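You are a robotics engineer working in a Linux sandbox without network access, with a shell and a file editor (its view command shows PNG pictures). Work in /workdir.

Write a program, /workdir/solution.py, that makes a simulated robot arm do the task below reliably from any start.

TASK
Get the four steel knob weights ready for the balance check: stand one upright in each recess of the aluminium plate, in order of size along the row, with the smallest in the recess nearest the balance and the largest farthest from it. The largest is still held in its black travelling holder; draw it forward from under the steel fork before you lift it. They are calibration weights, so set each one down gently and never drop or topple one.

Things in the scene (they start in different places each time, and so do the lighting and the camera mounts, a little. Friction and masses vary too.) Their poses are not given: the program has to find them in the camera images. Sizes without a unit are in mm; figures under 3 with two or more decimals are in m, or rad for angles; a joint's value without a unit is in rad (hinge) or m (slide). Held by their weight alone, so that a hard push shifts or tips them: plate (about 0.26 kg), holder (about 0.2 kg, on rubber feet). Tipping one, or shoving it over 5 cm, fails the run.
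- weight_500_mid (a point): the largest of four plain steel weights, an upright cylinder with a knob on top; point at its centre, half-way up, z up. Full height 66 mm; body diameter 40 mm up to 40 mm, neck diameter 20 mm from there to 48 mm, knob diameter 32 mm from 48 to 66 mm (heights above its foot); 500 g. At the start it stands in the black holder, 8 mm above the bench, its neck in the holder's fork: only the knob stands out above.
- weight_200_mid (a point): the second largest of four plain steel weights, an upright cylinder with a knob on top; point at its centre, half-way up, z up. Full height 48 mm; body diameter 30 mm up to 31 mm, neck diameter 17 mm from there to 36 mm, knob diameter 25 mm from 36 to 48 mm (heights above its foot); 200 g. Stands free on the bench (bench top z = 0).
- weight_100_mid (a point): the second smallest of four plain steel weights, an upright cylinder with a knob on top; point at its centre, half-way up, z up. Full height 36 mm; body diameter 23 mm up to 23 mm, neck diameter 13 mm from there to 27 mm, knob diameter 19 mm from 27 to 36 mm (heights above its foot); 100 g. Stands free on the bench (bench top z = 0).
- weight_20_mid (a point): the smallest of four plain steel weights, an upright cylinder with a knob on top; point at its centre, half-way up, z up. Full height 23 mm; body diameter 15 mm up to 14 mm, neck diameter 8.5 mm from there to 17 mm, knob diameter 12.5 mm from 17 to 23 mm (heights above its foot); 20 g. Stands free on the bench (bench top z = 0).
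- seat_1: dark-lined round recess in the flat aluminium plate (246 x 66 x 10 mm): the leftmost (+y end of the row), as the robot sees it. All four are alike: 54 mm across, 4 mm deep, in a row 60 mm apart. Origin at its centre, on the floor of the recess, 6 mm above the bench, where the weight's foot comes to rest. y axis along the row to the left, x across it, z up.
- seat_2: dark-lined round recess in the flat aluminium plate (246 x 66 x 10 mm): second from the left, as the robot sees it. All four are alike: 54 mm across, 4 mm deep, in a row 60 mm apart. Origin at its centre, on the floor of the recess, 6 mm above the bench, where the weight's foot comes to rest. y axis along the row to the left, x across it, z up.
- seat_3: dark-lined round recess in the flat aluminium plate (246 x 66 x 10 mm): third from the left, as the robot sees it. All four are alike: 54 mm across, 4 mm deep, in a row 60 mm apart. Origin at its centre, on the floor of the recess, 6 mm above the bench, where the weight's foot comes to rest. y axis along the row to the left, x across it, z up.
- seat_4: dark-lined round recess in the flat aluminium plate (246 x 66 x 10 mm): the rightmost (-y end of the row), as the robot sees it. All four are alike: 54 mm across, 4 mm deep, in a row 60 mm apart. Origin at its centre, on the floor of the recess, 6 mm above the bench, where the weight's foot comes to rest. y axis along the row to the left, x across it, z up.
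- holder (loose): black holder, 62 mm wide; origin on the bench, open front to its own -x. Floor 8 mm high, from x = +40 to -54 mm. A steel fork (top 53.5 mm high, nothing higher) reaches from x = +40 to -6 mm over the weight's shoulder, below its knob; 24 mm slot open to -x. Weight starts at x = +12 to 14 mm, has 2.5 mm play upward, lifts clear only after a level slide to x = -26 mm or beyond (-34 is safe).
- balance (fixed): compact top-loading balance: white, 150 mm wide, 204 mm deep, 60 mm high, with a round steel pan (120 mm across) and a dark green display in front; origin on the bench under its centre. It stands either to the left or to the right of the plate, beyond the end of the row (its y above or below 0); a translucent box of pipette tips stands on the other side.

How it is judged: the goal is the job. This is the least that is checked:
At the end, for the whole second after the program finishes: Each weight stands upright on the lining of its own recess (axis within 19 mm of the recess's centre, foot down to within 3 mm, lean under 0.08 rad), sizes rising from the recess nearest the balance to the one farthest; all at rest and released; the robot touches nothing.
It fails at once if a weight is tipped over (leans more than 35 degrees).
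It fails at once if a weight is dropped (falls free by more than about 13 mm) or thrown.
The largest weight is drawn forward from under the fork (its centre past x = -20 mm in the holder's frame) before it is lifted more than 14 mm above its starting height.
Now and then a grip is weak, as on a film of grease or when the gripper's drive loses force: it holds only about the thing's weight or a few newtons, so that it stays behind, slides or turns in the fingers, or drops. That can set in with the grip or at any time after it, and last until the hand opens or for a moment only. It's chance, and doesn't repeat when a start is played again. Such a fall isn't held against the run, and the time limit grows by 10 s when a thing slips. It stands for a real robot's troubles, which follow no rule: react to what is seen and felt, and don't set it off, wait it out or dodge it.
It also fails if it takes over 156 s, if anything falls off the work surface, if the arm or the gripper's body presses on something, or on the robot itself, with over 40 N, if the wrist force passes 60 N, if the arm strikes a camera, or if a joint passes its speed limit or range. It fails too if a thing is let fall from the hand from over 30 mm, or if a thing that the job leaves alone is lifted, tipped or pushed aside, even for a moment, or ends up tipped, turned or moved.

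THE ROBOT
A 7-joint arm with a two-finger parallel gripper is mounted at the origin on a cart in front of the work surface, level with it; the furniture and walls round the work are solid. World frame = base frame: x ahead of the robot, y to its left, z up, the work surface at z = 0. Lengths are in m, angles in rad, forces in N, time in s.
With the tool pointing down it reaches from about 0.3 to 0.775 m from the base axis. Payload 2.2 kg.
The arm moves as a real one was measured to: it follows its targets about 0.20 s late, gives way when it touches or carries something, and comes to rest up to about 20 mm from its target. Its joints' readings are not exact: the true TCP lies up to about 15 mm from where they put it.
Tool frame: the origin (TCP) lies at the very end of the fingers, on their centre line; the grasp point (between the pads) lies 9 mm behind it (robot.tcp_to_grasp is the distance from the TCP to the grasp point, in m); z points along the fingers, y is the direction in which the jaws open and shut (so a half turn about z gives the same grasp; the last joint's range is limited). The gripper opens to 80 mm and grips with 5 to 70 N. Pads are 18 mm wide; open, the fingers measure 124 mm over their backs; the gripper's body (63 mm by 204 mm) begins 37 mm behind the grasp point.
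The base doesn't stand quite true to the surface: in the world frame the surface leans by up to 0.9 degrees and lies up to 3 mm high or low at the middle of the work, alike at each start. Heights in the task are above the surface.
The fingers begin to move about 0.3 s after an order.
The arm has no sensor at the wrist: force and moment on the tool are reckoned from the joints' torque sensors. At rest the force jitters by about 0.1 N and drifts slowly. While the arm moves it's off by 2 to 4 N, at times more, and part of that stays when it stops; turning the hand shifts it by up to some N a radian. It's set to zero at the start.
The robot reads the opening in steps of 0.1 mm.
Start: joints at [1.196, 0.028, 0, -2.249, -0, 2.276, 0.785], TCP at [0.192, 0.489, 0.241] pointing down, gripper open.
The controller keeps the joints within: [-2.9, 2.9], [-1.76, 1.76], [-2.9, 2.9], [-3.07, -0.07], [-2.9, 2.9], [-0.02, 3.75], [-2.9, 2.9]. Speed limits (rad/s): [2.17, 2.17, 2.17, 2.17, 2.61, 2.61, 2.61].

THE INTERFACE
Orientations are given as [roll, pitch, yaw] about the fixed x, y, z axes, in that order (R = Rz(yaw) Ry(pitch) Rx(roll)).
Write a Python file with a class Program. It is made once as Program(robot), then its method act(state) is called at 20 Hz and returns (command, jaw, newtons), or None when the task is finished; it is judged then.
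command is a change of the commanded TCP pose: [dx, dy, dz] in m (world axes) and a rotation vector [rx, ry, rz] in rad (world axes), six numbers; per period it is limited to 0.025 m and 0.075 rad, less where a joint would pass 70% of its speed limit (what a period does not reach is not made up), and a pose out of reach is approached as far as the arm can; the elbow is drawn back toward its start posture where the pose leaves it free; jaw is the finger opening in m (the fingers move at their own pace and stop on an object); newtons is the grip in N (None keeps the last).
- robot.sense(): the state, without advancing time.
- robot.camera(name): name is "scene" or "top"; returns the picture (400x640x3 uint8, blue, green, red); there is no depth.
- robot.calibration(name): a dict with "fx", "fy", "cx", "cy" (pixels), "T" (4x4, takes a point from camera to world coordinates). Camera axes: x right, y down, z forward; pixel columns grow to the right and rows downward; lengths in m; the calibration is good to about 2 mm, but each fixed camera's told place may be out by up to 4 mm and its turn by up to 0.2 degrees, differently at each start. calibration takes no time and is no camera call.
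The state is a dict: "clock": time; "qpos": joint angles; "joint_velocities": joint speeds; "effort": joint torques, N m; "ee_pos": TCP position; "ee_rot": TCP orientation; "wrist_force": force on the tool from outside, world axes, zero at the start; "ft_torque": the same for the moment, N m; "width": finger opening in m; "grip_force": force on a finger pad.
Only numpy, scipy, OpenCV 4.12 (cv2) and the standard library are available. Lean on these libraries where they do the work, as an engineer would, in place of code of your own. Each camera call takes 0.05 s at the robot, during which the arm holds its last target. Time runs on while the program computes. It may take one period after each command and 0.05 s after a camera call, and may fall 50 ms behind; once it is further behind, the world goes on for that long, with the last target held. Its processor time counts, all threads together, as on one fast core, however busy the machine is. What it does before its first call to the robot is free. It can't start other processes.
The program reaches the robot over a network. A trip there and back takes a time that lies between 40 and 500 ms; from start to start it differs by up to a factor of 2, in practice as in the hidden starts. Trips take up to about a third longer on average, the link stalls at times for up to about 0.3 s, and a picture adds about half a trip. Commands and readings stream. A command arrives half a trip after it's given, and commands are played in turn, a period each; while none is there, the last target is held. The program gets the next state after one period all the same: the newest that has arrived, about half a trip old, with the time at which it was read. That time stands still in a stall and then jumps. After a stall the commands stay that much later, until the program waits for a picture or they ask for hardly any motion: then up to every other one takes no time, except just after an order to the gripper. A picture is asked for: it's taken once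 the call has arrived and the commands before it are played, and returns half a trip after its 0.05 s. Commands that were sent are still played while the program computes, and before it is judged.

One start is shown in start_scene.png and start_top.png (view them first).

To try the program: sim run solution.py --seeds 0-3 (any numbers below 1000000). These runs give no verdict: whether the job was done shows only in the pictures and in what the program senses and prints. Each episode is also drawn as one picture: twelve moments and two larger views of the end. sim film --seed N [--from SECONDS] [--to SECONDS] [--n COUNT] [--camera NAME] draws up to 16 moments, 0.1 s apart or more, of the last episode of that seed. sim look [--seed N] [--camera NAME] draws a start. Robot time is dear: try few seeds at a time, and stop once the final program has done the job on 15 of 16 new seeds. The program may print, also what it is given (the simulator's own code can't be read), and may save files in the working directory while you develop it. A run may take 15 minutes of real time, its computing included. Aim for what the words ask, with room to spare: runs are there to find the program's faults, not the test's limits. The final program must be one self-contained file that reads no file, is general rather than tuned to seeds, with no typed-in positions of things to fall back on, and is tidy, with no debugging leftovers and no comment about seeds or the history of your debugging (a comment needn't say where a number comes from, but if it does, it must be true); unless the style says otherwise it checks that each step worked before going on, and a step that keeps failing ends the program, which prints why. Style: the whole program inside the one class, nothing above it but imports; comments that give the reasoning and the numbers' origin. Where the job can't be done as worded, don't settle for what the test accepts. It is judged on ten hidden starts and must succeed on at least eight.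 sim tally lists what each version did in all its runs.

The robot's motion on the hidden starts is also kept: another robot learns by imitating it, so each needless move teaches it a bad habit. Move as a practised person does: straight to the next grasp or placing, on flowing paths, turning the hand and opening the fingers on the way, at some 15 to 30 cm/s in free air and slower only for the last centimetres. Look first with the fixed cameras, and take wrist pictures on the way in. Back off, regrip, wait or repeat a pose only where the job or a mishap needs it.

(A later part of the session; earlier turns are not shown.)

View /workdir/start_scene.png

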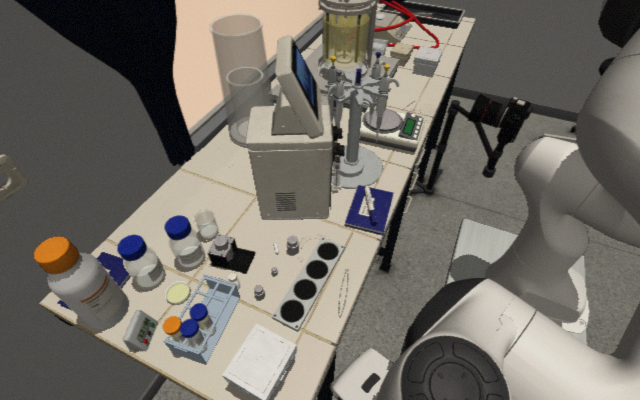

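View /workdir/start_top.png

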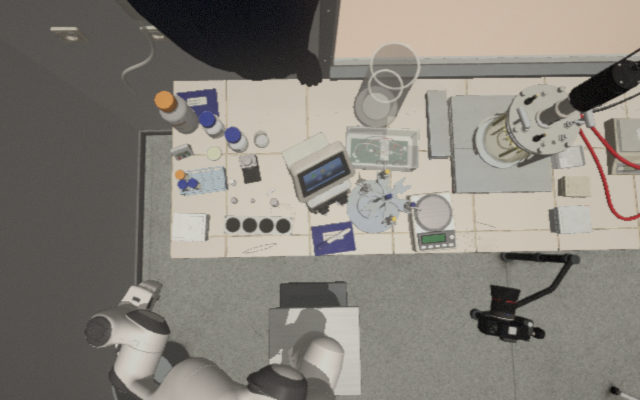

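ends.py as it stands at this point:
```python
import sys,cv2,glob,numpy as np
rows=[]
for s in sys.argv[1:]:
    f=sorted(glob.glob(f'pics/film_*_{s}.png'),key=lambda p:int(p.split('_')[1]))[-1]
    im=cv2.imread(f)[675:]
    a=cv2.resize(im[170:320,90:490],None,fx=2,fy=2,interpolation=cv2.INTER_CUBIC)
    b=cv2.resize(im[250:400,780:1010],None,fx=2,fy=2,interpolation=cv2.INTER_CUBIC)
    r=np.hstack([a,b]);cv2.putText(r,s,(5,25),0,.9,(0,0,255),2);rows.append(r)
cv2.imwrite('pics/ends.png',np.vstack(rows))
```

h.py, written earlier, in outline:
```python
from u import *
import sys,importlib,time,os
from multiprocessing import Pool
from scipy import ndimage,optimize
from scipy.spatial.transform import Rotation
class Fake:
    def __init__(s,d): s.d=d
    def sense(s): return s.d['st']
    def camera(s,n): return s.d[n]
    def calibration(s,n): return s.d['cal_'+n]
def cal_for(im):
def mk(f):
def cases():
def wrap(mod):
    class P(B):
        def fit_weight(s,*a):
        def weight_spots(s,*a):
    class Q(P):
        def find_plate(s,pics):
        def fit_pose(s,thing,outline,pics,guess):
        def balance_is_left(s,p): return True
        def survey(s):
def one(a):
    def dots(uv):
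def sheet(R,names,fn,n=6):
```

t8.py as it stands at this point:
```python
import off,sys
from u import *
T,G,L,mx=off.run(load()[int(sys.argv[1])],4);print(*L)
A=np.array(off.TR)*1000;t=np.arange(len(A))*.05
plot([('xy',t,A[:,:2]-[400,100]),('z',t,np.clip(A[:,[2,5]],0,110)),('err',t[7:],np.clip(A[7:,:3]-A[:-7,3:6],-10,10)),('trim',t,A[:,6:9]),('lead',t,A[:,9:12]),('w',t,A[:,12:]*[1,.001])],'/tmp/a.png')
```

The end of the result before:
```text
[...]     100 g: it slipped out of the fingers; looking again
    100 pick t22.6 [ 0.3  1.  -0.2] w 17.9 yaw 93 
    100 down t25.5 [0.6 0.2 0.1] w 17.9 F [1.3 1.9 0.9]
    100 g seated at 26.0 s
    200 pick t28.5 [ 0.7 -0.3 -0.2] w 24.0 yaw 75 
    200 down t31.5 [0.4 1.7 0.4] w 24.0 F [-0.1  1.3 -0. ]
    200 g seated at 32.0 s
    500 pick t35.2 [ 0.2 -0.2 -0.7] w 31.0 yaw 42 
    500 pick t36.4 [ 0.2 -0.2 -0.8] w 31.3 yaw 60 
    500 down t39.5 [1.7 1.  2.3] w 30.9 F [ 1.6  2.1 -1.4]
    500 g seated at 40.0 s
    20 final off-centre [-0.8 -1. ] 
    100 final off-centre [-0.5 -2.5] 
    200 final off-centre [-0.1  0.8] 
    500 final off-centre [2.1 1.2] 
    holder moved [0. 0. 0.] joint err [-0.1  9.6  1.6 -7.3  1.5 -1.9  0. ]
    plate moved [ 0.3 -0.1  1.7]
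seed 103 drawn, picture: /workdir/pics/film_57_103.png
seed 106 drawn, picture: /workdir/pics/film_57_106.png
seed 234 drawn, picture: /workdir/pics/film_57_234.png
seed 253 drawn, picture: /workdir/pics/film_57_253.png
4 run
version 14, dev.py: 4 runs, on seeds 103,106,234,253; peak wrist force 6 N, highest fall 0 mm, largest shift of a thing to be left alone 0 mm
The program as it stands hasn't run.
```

```bash
cd /workdir && python3 - <<'E'
import pickle,glob,numpy as np
for f in sorted(glob.glob('ex/r_*.pkl'))[-4:]:
  log,pics=pickle.load(open(f,'rb'))
  if log[-1][0]['clock']<43: continue
  for st,_,_,tg,tcp,tr,jaw,ld in log[::2]:
    if 12.2<st['clock']<13.8 or 35.1<st['clock']<37.6: print('%.2f'%st['clock'],(tcp*1000).round(1),'w %.1f g %.1f'%(st['width']*1000,st['grip_force']),st['wrist_force'].round(1))
E
python3 ends.py 103 106 234 253
```

View /workdir/pics/ends.png

```text
12.23 [538.4 139.2  27.9] w 19.2 g 0.6 [1.9 0.6 0.5]
12.33 [538.4 139.2  27.8] w 17.9 g 25.0 [ 2.3  0.5 -0.2]
12.43 [538.4 139.2  27.8] w 17.9 g 25.0 [ 2.2  0.9 -0.1]
12.53 [538.4 139.2  27.8] w 18.8 g 2.8 [ 2.1  0.7 -0.3]
12.63 [538.4 139.3  27.8] w 18.8 g 2.7 [2.2 0.6 0. ]
12.72 [538.4 139.3  27.8] w 18.8 g 2.6 [2.7 0.2 0.3]
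12.83 [538.6 139.4  28.4] w 18.8 g 2.6 [ 1.8  0.4 -0.5]
12.88 [538.6 139.4  29.5] w 18.8 g 2.6 [ 2.3  1.2 -2.5]
12.88 [538.6 139.4  29.5] w 18.8 g 2.6 [ 2.3  1.2 -2.5]
13.12 [538.6 139.9  46.5] w 1.4 g 0.0 [ 1.2  1.6 -1.8]
13.22 [538.6 140.   54.2] w 0.4 g 0.0 [ 1.6  2.4 -0. ]
13.33 [534.3 139.9  58.6] w 0.4 g 0.0 [ 2.4  1.3 -0.1]
13.43 [526.5 142.1  59.7] w 0.4 g 0.0 [3.3 2.1 0.2]
13.53 [514.7 148.7  59.4] w 0.4 g 0.0 [ 2.2  1.2 -0.5]
13.63 [502.6 158.5  58.2] w 0.4 g 0.0 [0.6 2.  0.1]
13.72 [495.9 164.2  57.3] w 0.4 g 0.0 [ 1.   3.5 -0.1]
35.18 [633.  209.8  58.8] w 31.0 g 60.0 [-3.8 -1.6 -0.7]
35.27 [633.  209.8  58.7] w 31.0 g 60.0 [-4.  -1.9  0.2]
35.37 [633.  209.8  58.7] w 31.0 g 60.0 [-4.7 -2.1  1.1]
35.48 [633.  209.7  58.7] w 31.0 g 60.0 [-4.3 -1.3  1.8]
35.58 [632.9 209.7  58.7] w 31.0 g 60.0 [-2.2  0.2 -0.6]
35.68 [631.5 209.8  58.8] w 31.0 g 60.0 [-0.6  0.2 -1.7]
35.77 [627.9 210.   58.9] w 31.0 g 60.0 [0.3 0.5 0.2]
35.88 [621.8 210.3  58.8] w 31.3 g 33.3 [-1.3  0.2 -1.2]
35.98 [614.2 210.8  58.8] w 31.3 g 32.9 [-0.4 -0.1 -0.9]
36.08 [605.8 211.8  58.8] w 31.3 g 32.9 [ 0.2 -0.9 -1.2]
36.17 [597.8 213.   58.8] w 31.3 g 32.9 [-0.3 -0.4 -1.2]
36.27 [591.5 214.1  58.8] w 31.3 g 32.9 [ 1.3 -0.4 -0.7]
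36.38 [586.2 215.2  58.7] w 31.3 g 32.9 [-0.1  0.1 -1.6]
36.47 [583.8 215.7  58.8] w 31.3 g 32.9 [-0.4 -0.8 -1.5]
36.58 [582.6 215.8  58.8] w 31.3 g 32.9 [ 0.5 -1.3 -0.6]
36.67 [582.3 215.8  58.9] w 31.3 g 32.9 [ 0.1 -0.5 -2.6]
36.78 [581.8 215.7  59.8] w 31.3 g 32.9 [ 0.5 -2.  -3.5]
36.88 [581.4 215.8  63.4] w 30.9 g 60.0 [-0.1  0.3 -6. ]
36.98 [581.  216.2  68.3] w 30.9 g 60.0 [-0.7 -1.1 -5.9]
37.08 [581.2 216.7  74.2] w 30.9 g 60.0 [-0.5  0.3 -6.4]
37.18 [578.7 215.3  78.5] w 30.9 g 60.0 [ 0.1  0.9 -5.7]
37.28 [572.9 211.3  80.2] w 30.9 g 60.0 [-0.1  1.7 -5.8]
37.38 [563.4 204.3  80.4] w 30.9 g 60.0 [ 1.  -0.3 -5.8]
37.48 [550.6 194.3  80.2] w 30.9 g 60.0 [ 0.8  2.8 -6. ]
37.58 [536.2 182.7  80.3] w 30.9 g 60.0 [ 0.   2.  -5.5]
```

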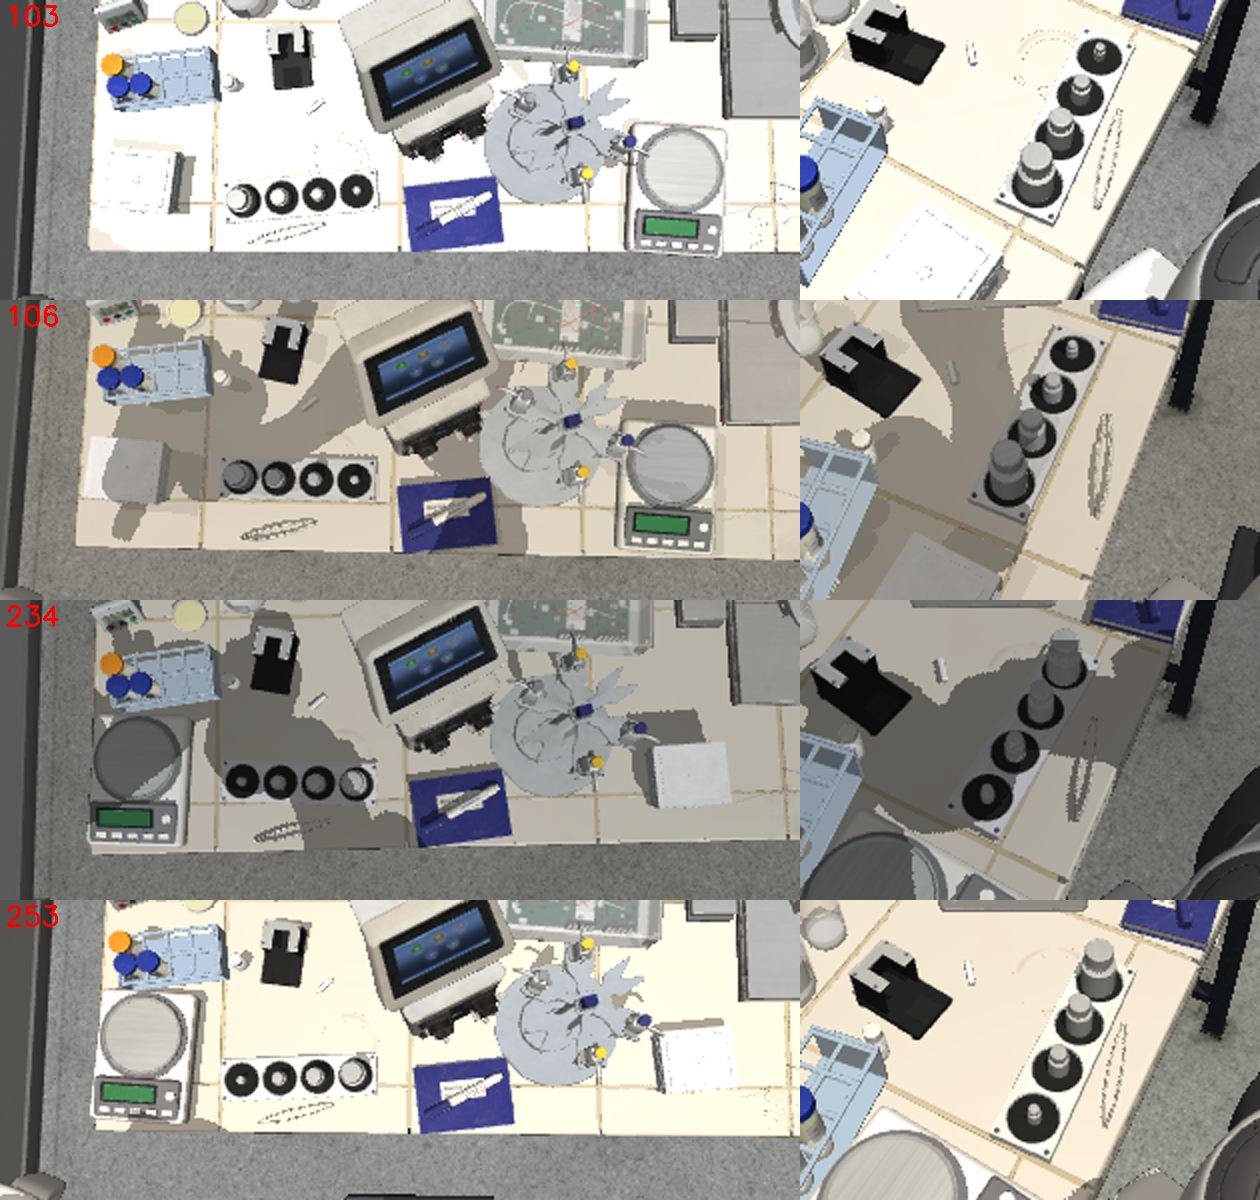

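```bash
cd /workdir && diff v13.py solution.py; python3 -m pyflakes solution.py; awk '{print length}' solution.py | sort -n | tail -1; python3 - <<'E'
from h import *
R=pickle.load(open('/tmp/R_v14.pkl','rb'));print(min(margins(r)[:,0].min() for r in R.values()))
E
```

```text
121c121,126
<         yield from self.follow(self.arc(goal, height, turn_delay=.3 * in_holder))
---
>         force = self.state["wrist_force"]
> 
>         def blocked():
>             return np.linalg.norm(self.state["wrist_force"] - force) > 15     # well above the reading's error
>         if not (yield from self.follow(self.arc(goal, height, turn_delay=.3 * in_holder), blocked)):
>             return "the hand met something on the way"
608c613
<         """Its floor is the darkest 50 mm patch behind the plate; its edges give the pose."""
---
>         """Its floor is one of the darkest 50 mm patches behind the plate; its edges give the pose."""
612c617
<         darkest = low + step * np.array(np.unravel_index(view.argmin(), view.shape))
---
>         patches = sorted(np.argwhere(view == ndimage.minimum_filter(view, 41)), key=lambda patch: view[tuple(patch)])
614,615c619,620
<         for yaw in np.arange(-.7, .71, .1):
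<             pose = np.r_[darkest + self.turn(yaw) @ [.02, 0], yaw]
---
>         for patch, yaw in itertools.product(patches[:3], np.arange(-.6, .61, .1)):
>             pose = np.r_[low + step * patch + self.turn(yaw) @ [.02, 0], yaw]
694c699,701
<         bench = np.median(self.plan_view("scene", picture, low, high, 0, .004).reshape(-1, 3), axis=0)
---
>         samples = self.plan_view("scene", picture, low, high, 0, .004).reshape(-1, 3)
>         # Most of the bench may lie in the arm's shadow, so its lit brightness is not the median.
>         bench, lit = np.median(samples, axis=0), np.percentile(samples.mean(axis=1), 95)
702c709
<         features[features[..., 0] > bench.mean() + 15] = bench.mean(), 0    # white things are not steel
---
>         features[features[..., 0] > lit + 10] = lit, 0      # white things are not steel
707,708c714,715
<             likeness, explained, foot, colours = max(fits, key=lambda fit: fit[0] + fit[1])
<             if likeness + explained < 1.1:
---
>             likeness, evidence, foot, colours = max(fits, key=lambda fit: fit[0] + fit[1])
>             if likeness + evidence < 2:     # weights scored 3 or more in some 200 sample pictures
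731c738
<             match = match + np.clip(np.nan_to_num(likeness, posinf=0), 0, 1) ** 2
---
>             match = match + self.evidence(np.clip(np.nan_to_num(likeness, posinf=0), 0, 1) ** 2)
738c745
<         """Fit place, shadow and colours; returns the share of variance explained, foot, colours.
---
>         """Fit place, shadow and colours; returns the fit's evidence, the foot and the colours.
751c758
<         def misfit(x):
---
>         def residuals(x):
753,757c760,777
<             return np.r_[(layers @ shades - seen).ravel(), np.sqrt(pull) * (shades - usual).ravel(), 10 * x[2:]]
<         guesses = [np.r_[spot, .6 * self.turn(angle)[0]] for angle in np.arange(8) * np.pi / 4]
<         fit = optimize.least_squares(misfit, min(guesses, key=lambda x: np.sum(misfit(x) ** 2)),
<                                      x_scale=[.001, .001, .1, .1], ftol=1e-3, max_nfev=15)
<         return 1 - 2 * fit.cost / np.sum((seen - seen.mean(axis=0)) ** 2), np.r_[fit.x[:2], 0], colours(fit.x)[1]
---
>             return np.vstack([layers @ shades - seen, np.sqrt(pull) * (shades - usual)])
>         variance = np.sum((seen - seen.mean(axis=0)) ** 2, axis=0)
> 
>         def evidence(x):
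>             return self.evidence(1 - np.sum(residuals(x) ** 2, axis=0) / variance).sum()
>         x = max((np.r_[spot, .6 * self.turn(angle)[0]] for angle in np.arange(8) * np.pi / 4), key=evidence)
>         # Each feature counts by how well it fits, so that another thing's shadow cannot pull the fit.
>         for _ in range(2):
>             noise = np.sqrt(np.mean(residuals(x) ** 2, axis=0) + 25)
>             x = optimize.least_squares(lambda x: np.r_[(residuals(x) / noise).ravel(), x[2:]], x,
>                                        x_scale=[.001, .001, .1, .1], ftol=1e-3, max_nfev=8).x
>         return evidence(x), np.r_[x[:2], 0], colours(x)[1]
> 
>     @staticmethod
>     def evidence(explained):
>         """The log-likelihood gain of a fit that explains this share of a feature's variance. A close
>         fit in one feature outweighs loose fits in both, for the light may spoil either."""
>         return -np.log(1 - np.clip(explained, 0, .97))
120
3.0006544849484484
```

```bash
cd /workdir && sed -i 's/variance = np.sum((seen - seen.mean(axis=0)) \*\* 2, axis=0)$/variance = np.sum((seen - seen.mean(axis=0)) ** 2, axis=0) + 1     # never zero/' solution.py && grep -n "never zero" solution.py && sim run solution.py --seeds 400-403 && python3 ends.py 400 401 402 403; sim tally | tail -1
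```

View /workdir/pics/ends.png

```text
761:        variance = np.sum((seen - seen.mean(axis=0)) ** 2, axis=0) + 1     # never zero
seed 400: ran (47.21 s, 1.73 s of it while the program computed)
  peaks (forces smoothed over 0.04 s; joint_speed as a share of its limit): {'wrist_N': 5.6, 'joint_speed': 0.5}
  printed:
    20 g seated at 9.6 s
    100 g seated at 15.8 s
    200 g: it slipped out of the fingers; looking again
    200 g: it did not land as expected; looking again
    200 g seated at 34.6 s
    500 g seated at 45.1 s
seed 401: ran (32.57 s, 0.42 s of it while the program computed)
  peaks (forces smoothed over 0.04 s; joint_speed as a share of its limit): {'wrist_N': 5.6, 'joint_speed': 0.49}
  printed:
    20 g seated at 10.4 s
    100 g seated at 16.2 s
    200 g seated at 22.2 s
    500 g seated at 30.4 s
seed 402: ran (31.06 s, 0.45 s of it while the program computed)
  peaks (forces smoothed over 0.04 s; joint_speed as a share of its limit): {'wrist_N': 5.61, 'joint_speed': 0.51}
  printed:
    20 g seated at 9.3 s
    100 g seated at 15.0 s
    200 g seated at 20.7 s
    500 g seated at 28.8 s
seed 403: ran (43.31 s, 0.96 s of it while the program computed)
  peaks (forces smoothed over 0.04 s; joint_speed as a share of its limit): {'wrist_N': 5.6, 'joint_speed': 0.55}
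  printed:
    20 g seated at 10.2 s
    100 g: it slipped out of the fingers; looking again
    100 g seated at 25.9 s
    200 g seated at 32.3 s
    500 g seated at 40.9 s
seed 400 drawn, picture: /workdir/pics/film_61_400.png
seed 401 drawn, picture: /workdir/pics/film_61_401.png
seed 402 drawn, picture: /workdir/pics/film_61_402.png
seed 403 drawn, picture: /workdir/pics/film_61_403.png
4 run
version 15, solution.py as it stands: 4 runs, on seeds 400-403; peak wrist force 6 N, highest fall 0 mm, largest shift of a thing to be left alone 1 mm
```

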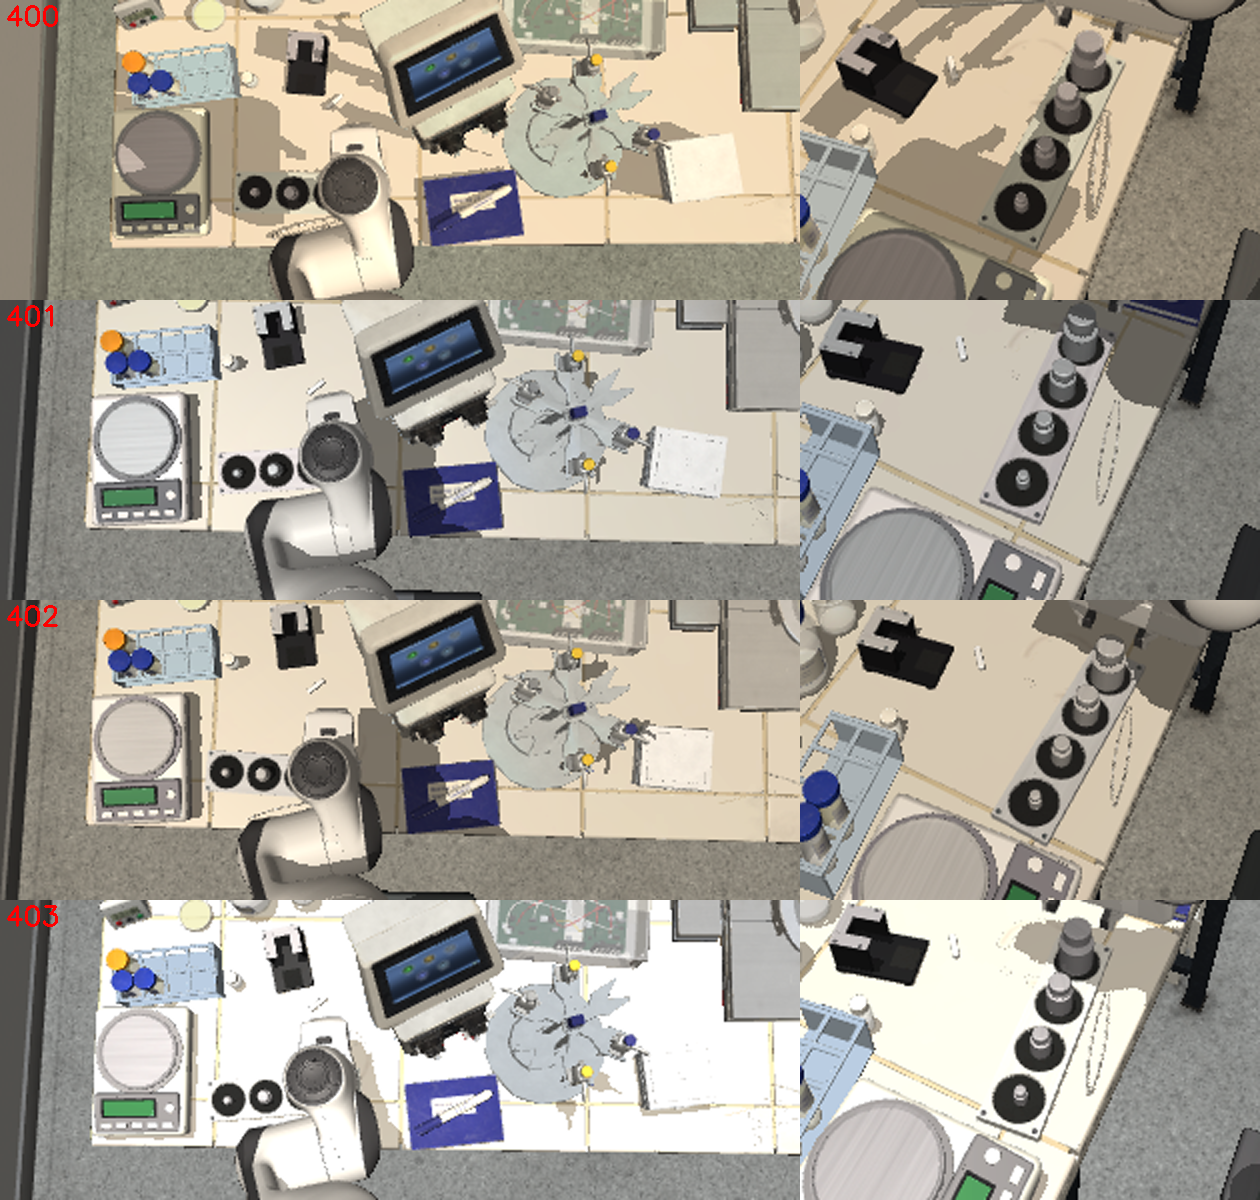

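```bash
cd /workdir && python3 - <<'E'
import pickle,glob,numpy as np,cv2
o=[]
for f in sorted(glob.glob('ex/r_*.pkl'))[:6]:
    log,p=pickle.load(open(f,'rb'))
    a=[x[1] for x in p if x[0]=='scene'];d=np.abs(a[0].astype(int)-a[-1]).max(2)
    x=np.clip(d*5,0,255).astype(np.uint8);x=cv2.addWeighted(cv2.cvtColor(x,8),1,a[0],.2,0)[100:400,20:420]
    x=cv2.resize(x,None,fx=1.5,fy=1.5);cv2.putText(x,f[-10:],(2,14),0,.5,(0,0,255));o.append(x)
cv2.imwrite('/tmp/a.png',np.vstack([np.hstack(o[:3]),np.hstack(o[3:])]))
E
```

View /tmp/a.png

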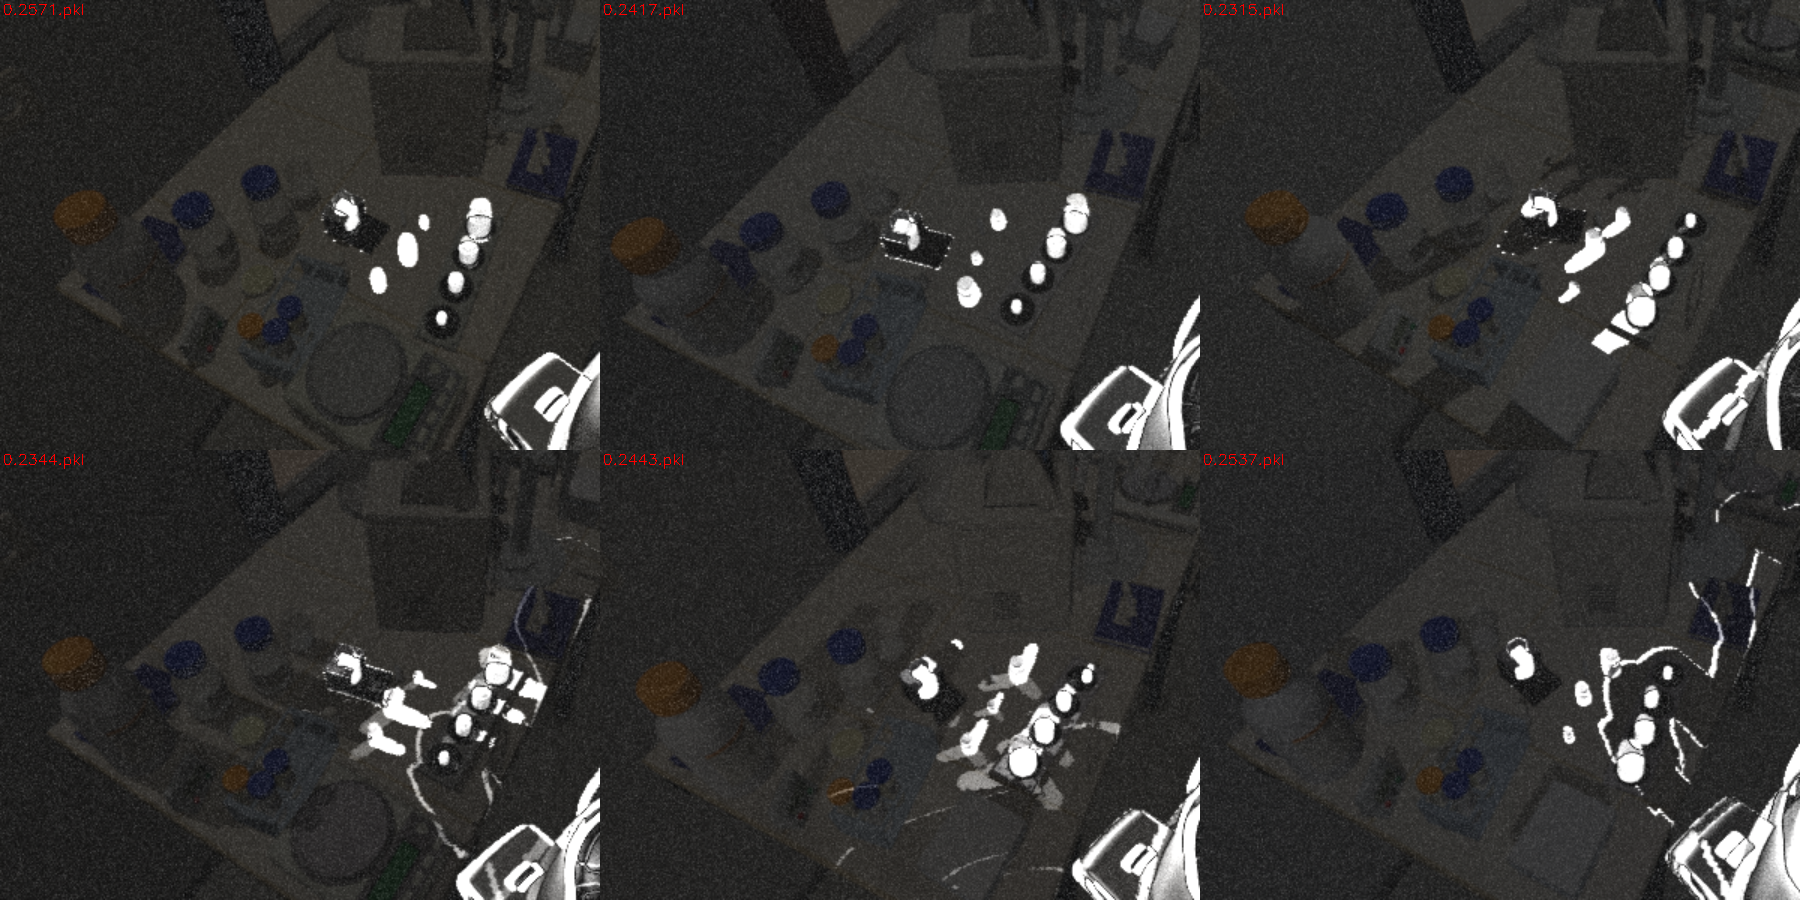

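```bash
cd /workdir && sim run solution.py --seeds 404-407 | grep -v drawn\, && python3 ends.py 404 405 406 407; sim tally | tail -1
```

View /workdir/pics/ends.png

```text
seed 404: ran (32.82 s, 0.5 s of it while the program computed)
  peaks (forces smoothed over 0.04 s; joint_speed as a share of its limit): {'wrist_N': 5.59, 'joint_speed': 0.52}
  printed:
    20 g seated at 9.4 s
    100 g seated at 16.4 s
    200 g seated at 22.4 s
    500 g seated at 30.6 s
seed 405: ran (31.02 s, 0.47 s of it while the program computed)
  peaks (forces smoothed over 0.04 s; joint_speed as a share of its limit): {'wrist_N': 5.6, 'joint_speed': 0.51}
  printed:
    20 g seated at 9.1 s
    100 g seated at 14.6 s
    200 g seated at 20.6 s
    500 g seated at 28.7 s
seed 406: ran (38.66 s, 0.97 s of it while the program computed)
  peaks (forces smoothed over 0.04 s; joint_speed as a share of its limit): {'wrist_N': 6.0, 'joint_speed': 0.51}
  printed:
    20 g: it did not land as expected; looking again
    20 g seated at 12.8 s
    100 g seated at 21.2 s
    200 g seated at 27.6 s
    500 g seated at 36.3 s
seed 407: ran (32.48 s, 0.47 s of it while the program computed)
  peaks (forces smoothed over 0.04 s; joint_speed as a share of its limit): {'wrist_N': 5.61, 'joint_speed': 0.52}
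  printed:
    20 g seated at 9.1 s
    100 g seated at 16.4 s
    200 g seated at 22.4 s
    500 g seated at 30.3 s
4 run
version 15, solution.py as it stands: 8 runs, on seeds 400-407; peak wrist force 6 N, highest fall 0 mm, largest shift of a thing to be left alone 1 mm
```

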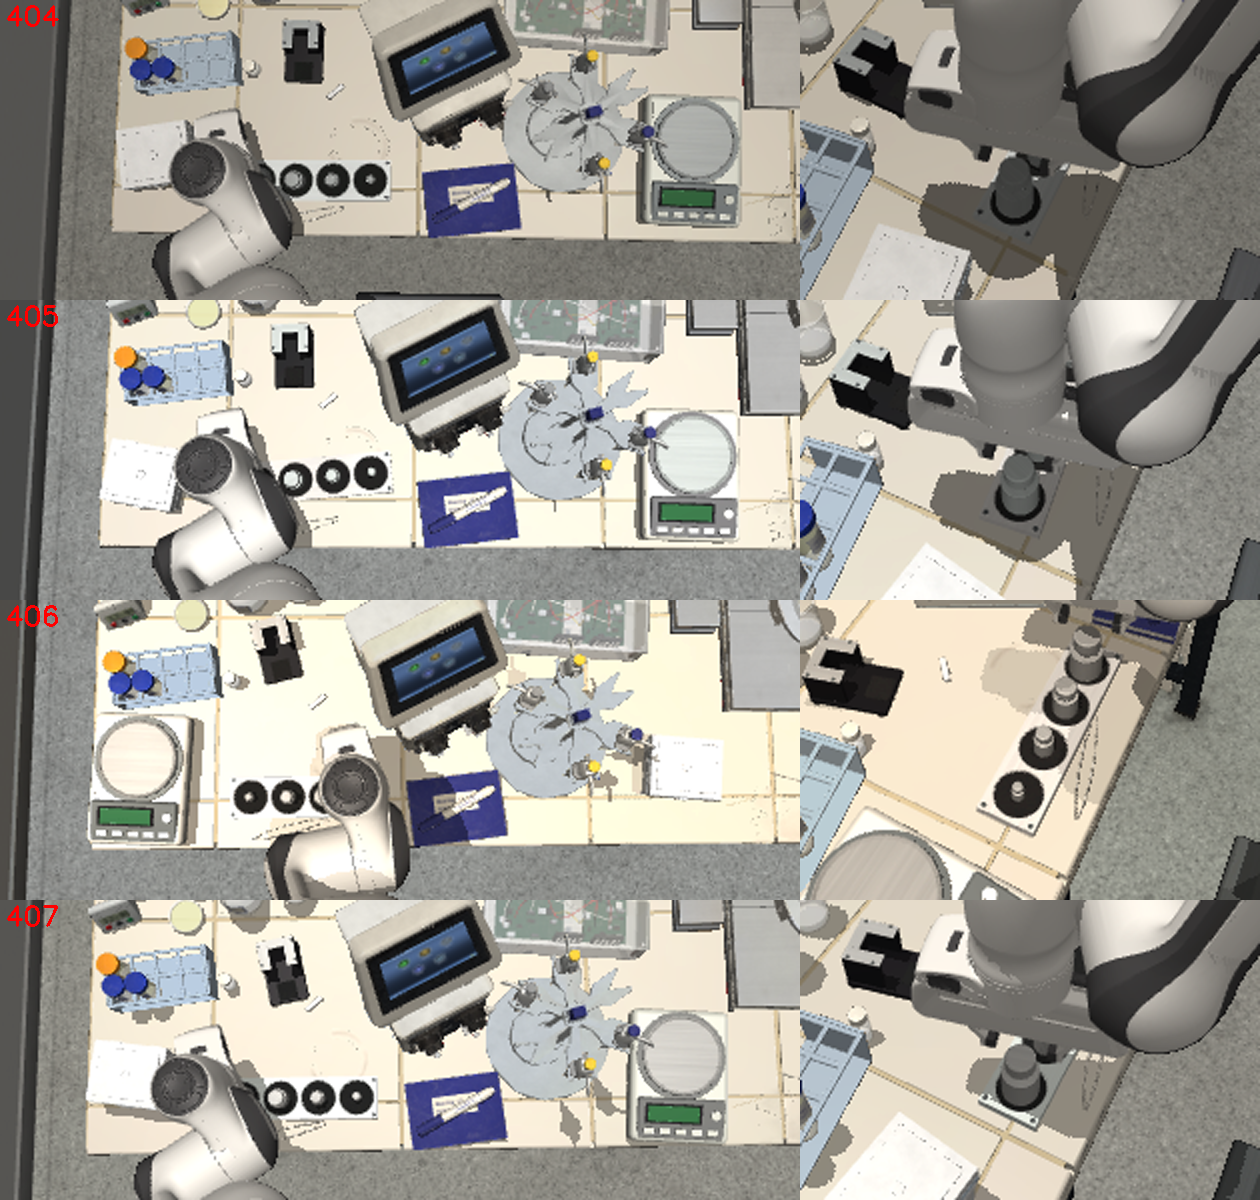

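```bash
cd /workdir && sim run solution.py --seeds 408-411 | grep -v drawn\, && python3 ends.py 408 409 410 411; sim tally | tail -1
```

View /workdir/pics/ends.png

```text
seed 408: ran (34.43 s, 1.06 s of it while the program computed)
  peaks (forces smoothed over 0.04 s; joint_speed as a share of its limit): {'wrist_N': 7.51, 'joint_speed': 0.53}
  printed:
    20 g seated at 8.6 s
    100 g seated at 14.2 s
    200 g seated at 19.9 s
    500 g: it did not land as expected; looking again
    500 g seated at 32.1 s
seed 409: ran (32.0 s, 0.38 s of it while the program computed)
  peaks (forces smoothed over 0.04 s; joint_speed as a share of its limit): {'wrist_N': 5.61, 'joint_speed': 0.51}
  printed:
    20 g seated at 8.9 s
    100 g seated at 15.5 s
    200 g seated at 21.4 s
    500 g seated at 29.8 s
seed 410: ran (31.62 s, 0.49 s of it while the program computed)
  peaks (forces smoothed over 0.04 s; joint_speed as a share of its limit): {'wrist_N': 5.61, 'joint_speed': 0.55}
  printed:
    20 g seated at 9.3 s
    100 g seated at 15.6 s
    200 g seated at 21.4 s
    500 g seated at 29.5 s
seed 411: ran (31.9 s, 0.38 s of it while the program computed)
  peaks (forces smoothed over 0.04 s; joint_speed as a share of its limit): {'wrist_N': 5.6, 'joint_speed': 0.5}
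  printed:
    20 g seated at 9.9 s
    100 g seated at 15.8 s
    200 g seated at 21.5 s
    500 g seated at 29.8 s
4 run
version 15, solution.py as it stands: 12 runs, on seeds 400-411; peak wrist force 8 N, highest fall 0 mm, largest shift of a thing to be left alone 1 mm
```

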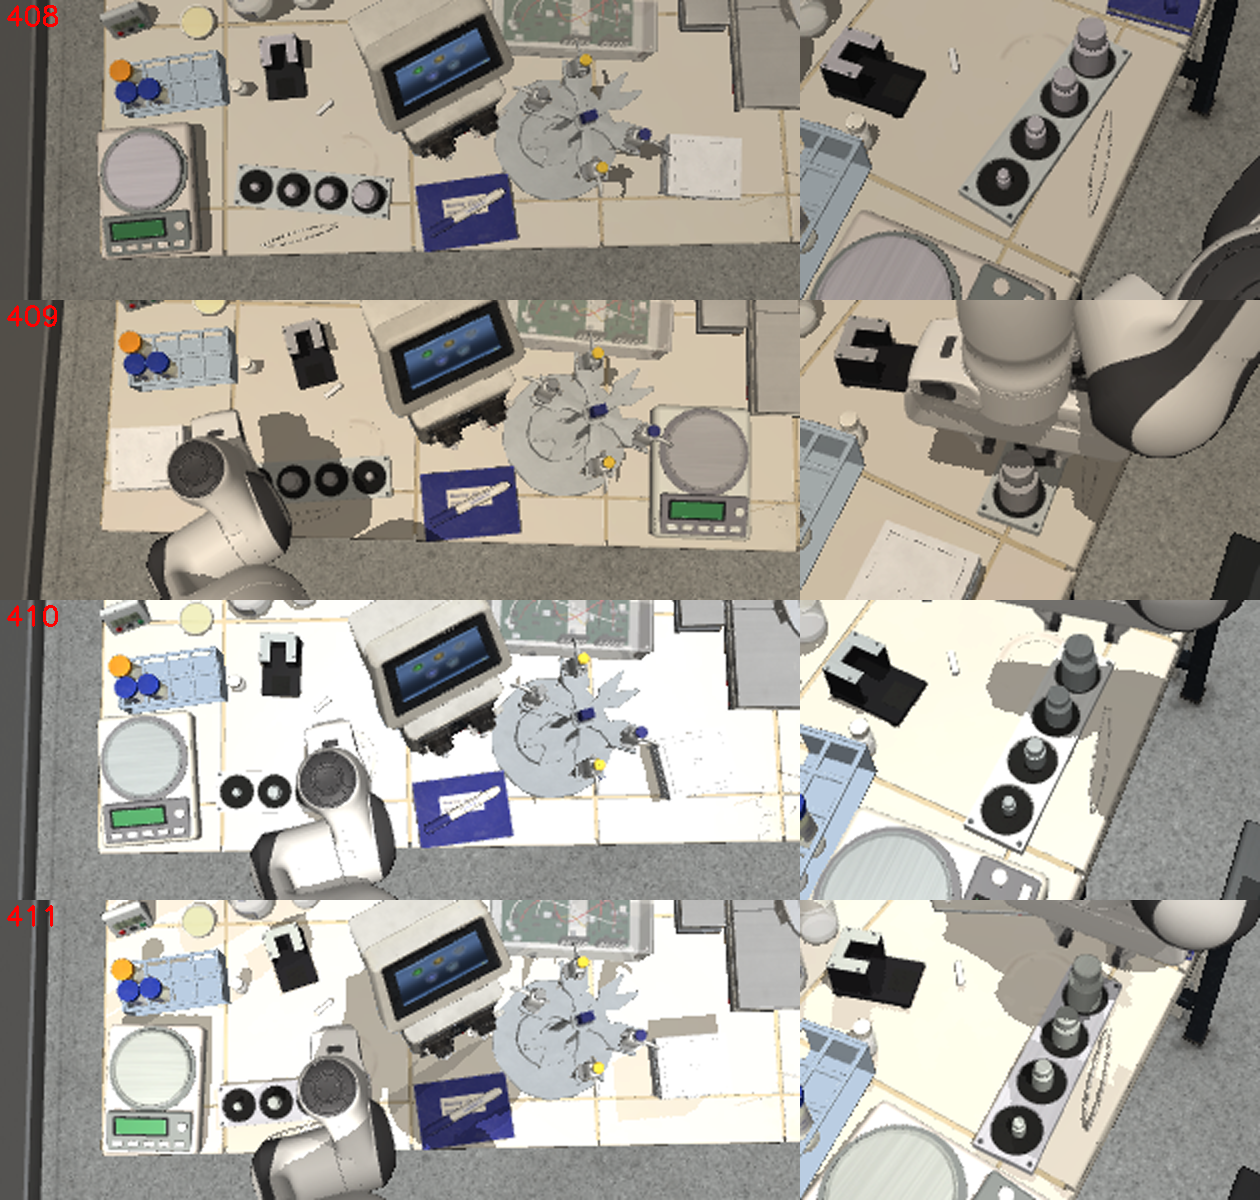

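```bash
cd /workdir && sim run solution.py --seeds 412-415 | grep -v drawn\, && python3 ends.py 412 413 414 415; sim tally | tail -4
```

View /workdir/pics/ends.png

```text
seed 412: ran (38.91 s, 1.06 s of it while the program computed)
  peaks (forces smoothed over 0.04 s; joint_speed as a share of its limit): {'wrist_N': 5.58, 'joint_speed': 0.56}
  printed:
    20 g seated at 9.8 s
    100 g seated at 15.5 s
    200 g: it did not land as expected; looking again
    200 g seated at 25.0 s
    500 g seated at 36.3 s
seed 413: ran (32.79 s, 0.33 s of it while the program computed)
  peaks (forces smoothed over 0.04 s; joint_speed as a share of its limit): {'wrist_N': 5.61, 'joint_speed': 0.55}
  printed:
    20 g seated at 9.9 s
    100 g seated at 16.5 s
    200 g seated at 22.5 s
    500 g seated at 30.6 s
seed 414: ran (33.27 s, 0.39 s of it while the program computed)
  peaks (forces smoothed over 0.04 s; joint_speed as a share of its limit): {'wrist_N': 5.6, 'joint_speed': 0.49}
  printed:
    20 g seated at 9.3 s
    100 g seated at 16.1 s
    200 g seated at 22.6 s
    500 g seated at 30.9 s
seed 415: ran (33.17 s, 0.4 s of it while the program computed)
  peaks (forces smoothed over 0.04 s; joint_speed as a share of its limit): {'wrist_N': 5.6, 'joint_speed': 0.5}
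  printed:
    20 g seated at 9.7 s
    100 g seated at 16.4 s
    200 g seated at 22.4 s
    500 g seated at 31.0 s
4 run
version 12, devi.py: 1 runs, on seeds 7; peak wrist force 6 N, highest fall 0 mm, largest shift of a thing to be left alone 0 mm
version 13, solution.py: 8 runs, on seeds 100-107; peak wrist force 41 N, highest fall 0 mm, largest shift of a thing to be left alone 2 mm
version 14, dev.py: 4 runs, on seeds 103,106,234,253; peak wrist force 6 N, highest fall 0 mm, largest shift of a thing to be left alone 0 mm
version 15, solution.py as it stands: 16 runs, on seeds 400-415; peak wrist force 8 N, highest fall 0 mm, largest shift of a thing to be left alone 2 mm
```

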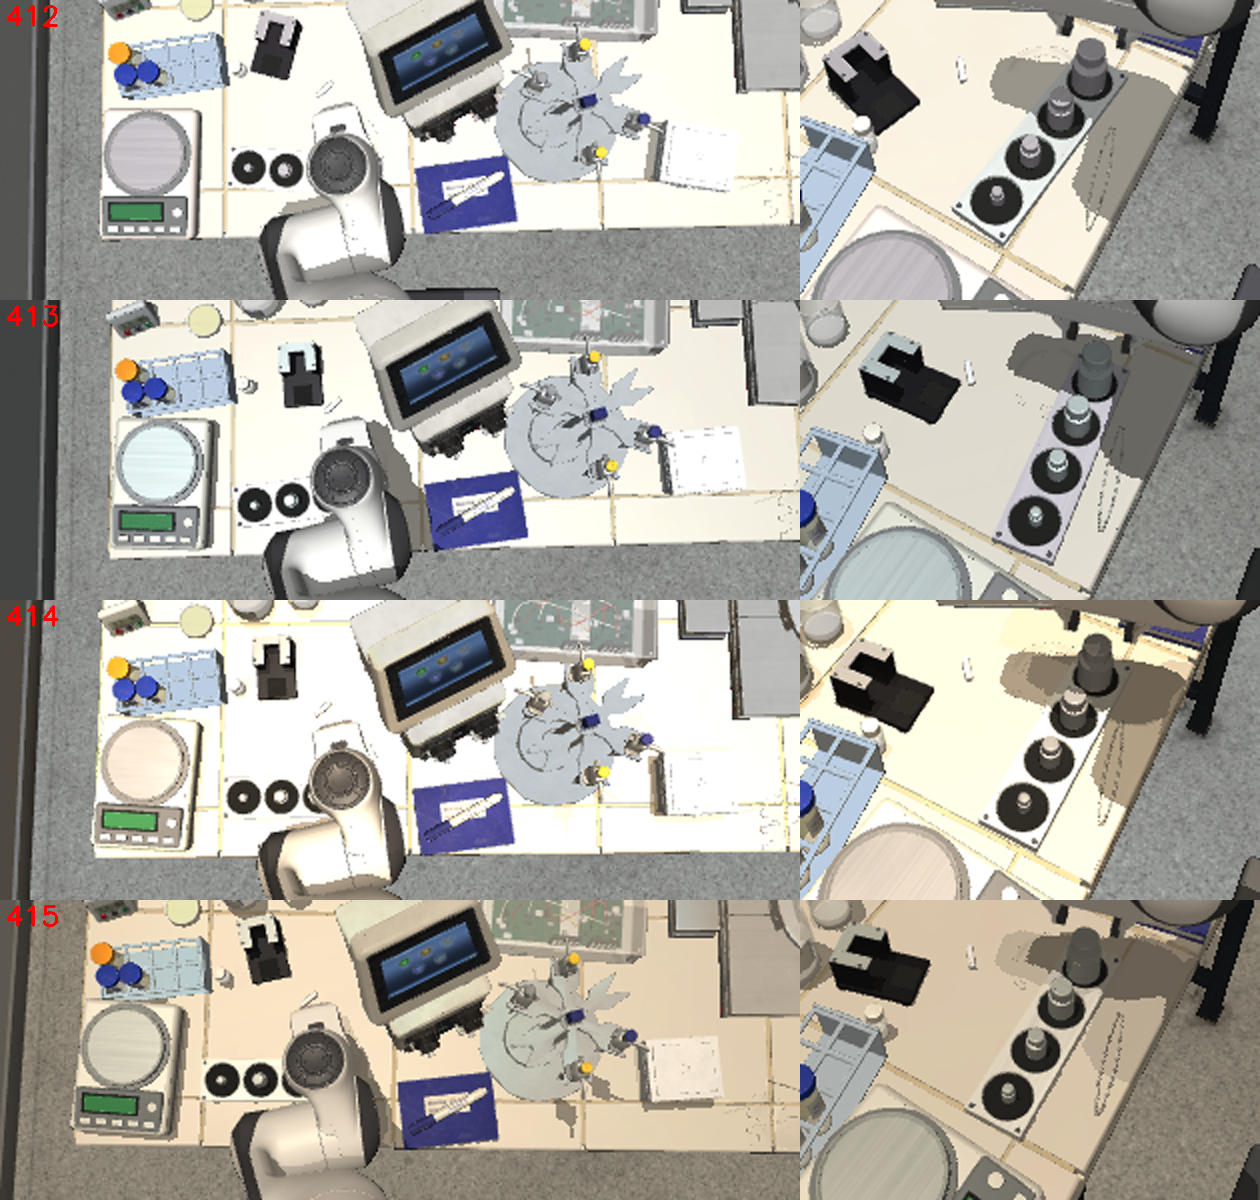

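```bash
cd /workdir && python3 - <<'E'
import subprocess,cv2,numpy as np,re
o=[]
for s,T in((412,38.8),(413,32.7),(414,33.2),(415,33.1)):
    r=subprocess.run(f'sim film --seed {s} --from 0 --to {T} --n 2 --camera scene',shell=True,capture_output=True,text=True).stdout
    im=cv2.imread(re.search(r'/workdir\S+png',r).group());print(im.shape)
    w=im.shape[1]//2;a,b=im[:,:w],im[:,w:]
    x=cv2.addWeighted(cv2.cvtColor(np.clip(np.abs(a.astype(int)-b).max(2)*4,0,255).astype(np.uint8),8),1,a,.25,0)
    x=cv2.resize(x,(800,int(800*x.shape[0]/x.shape[1])));cv2.putText(x,str(s),(5,40),0,.8,(0,0,255),2);o.append(x)
cv2.imwrite('/tmp/a.png',np.vstack([np.hstack(o[:2]),np.hstack(o[2:])]))
E
```

View /tmp/a.png

```text
(450, 1200, 3)
(450, 1200, 3)
(450, 1200, 3)
(450, 1200, 3)
```

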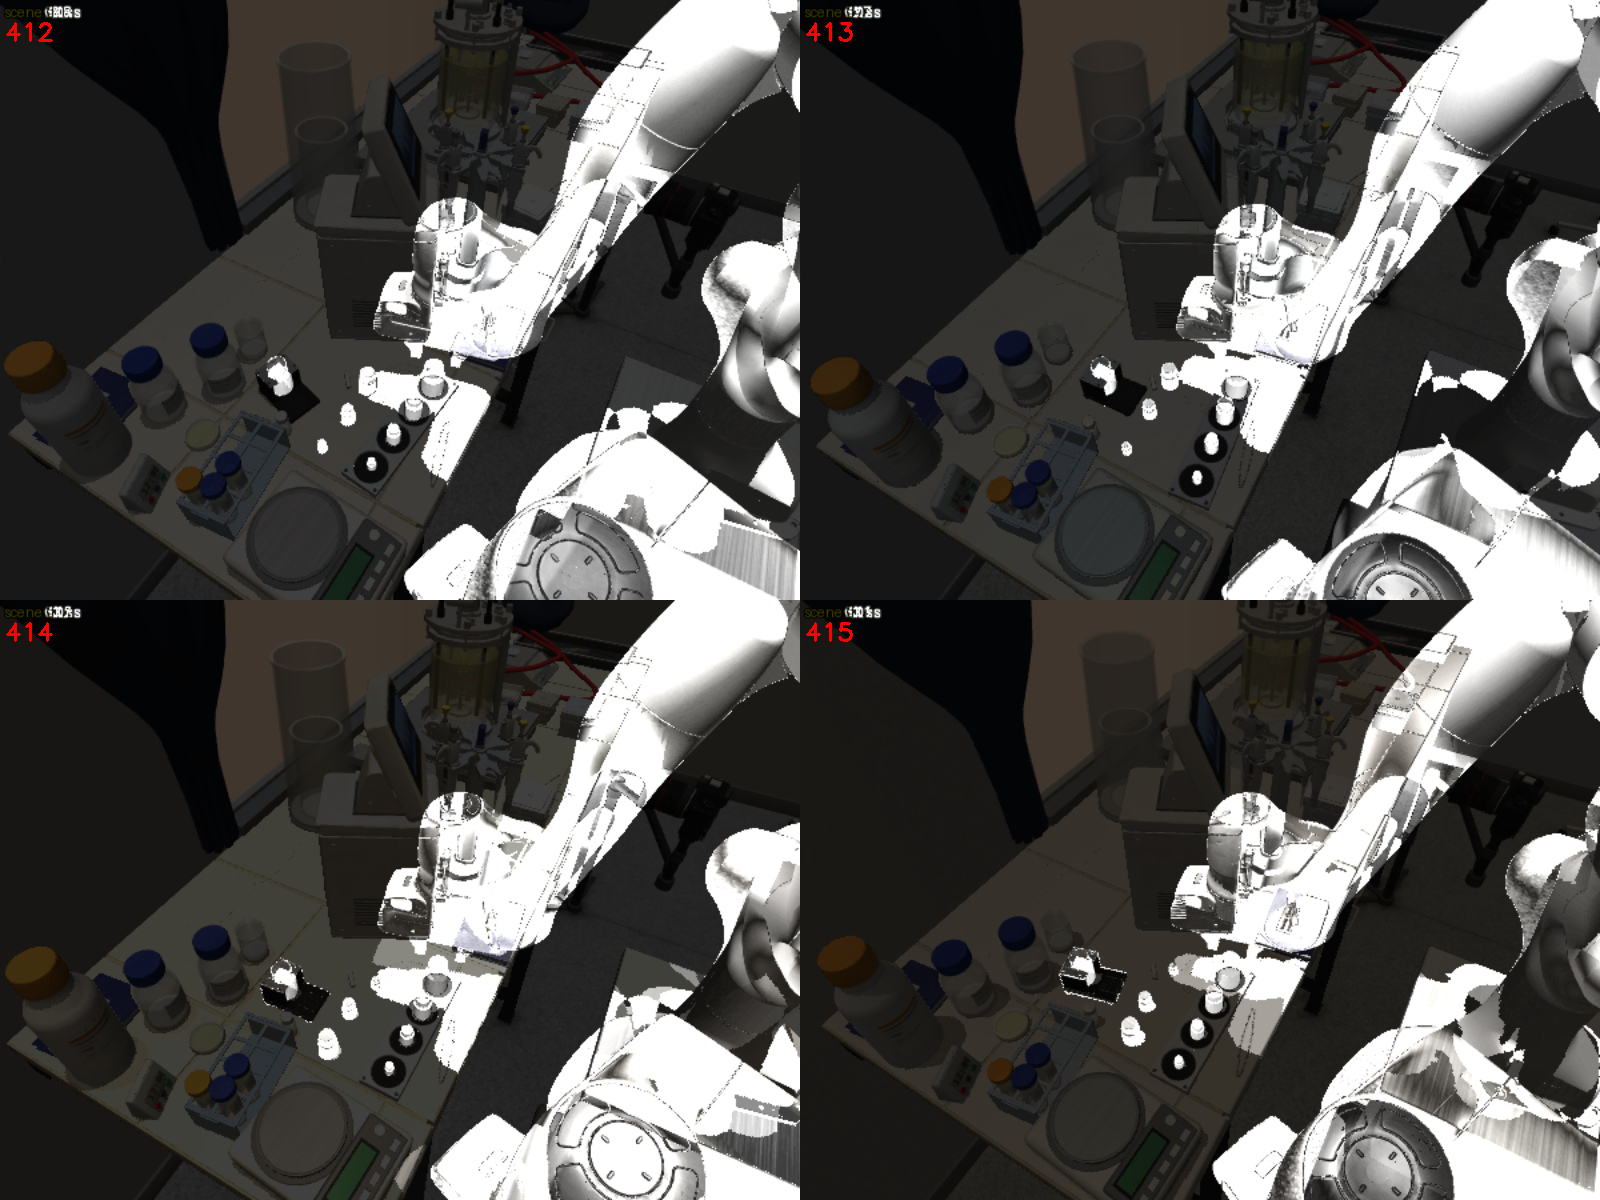

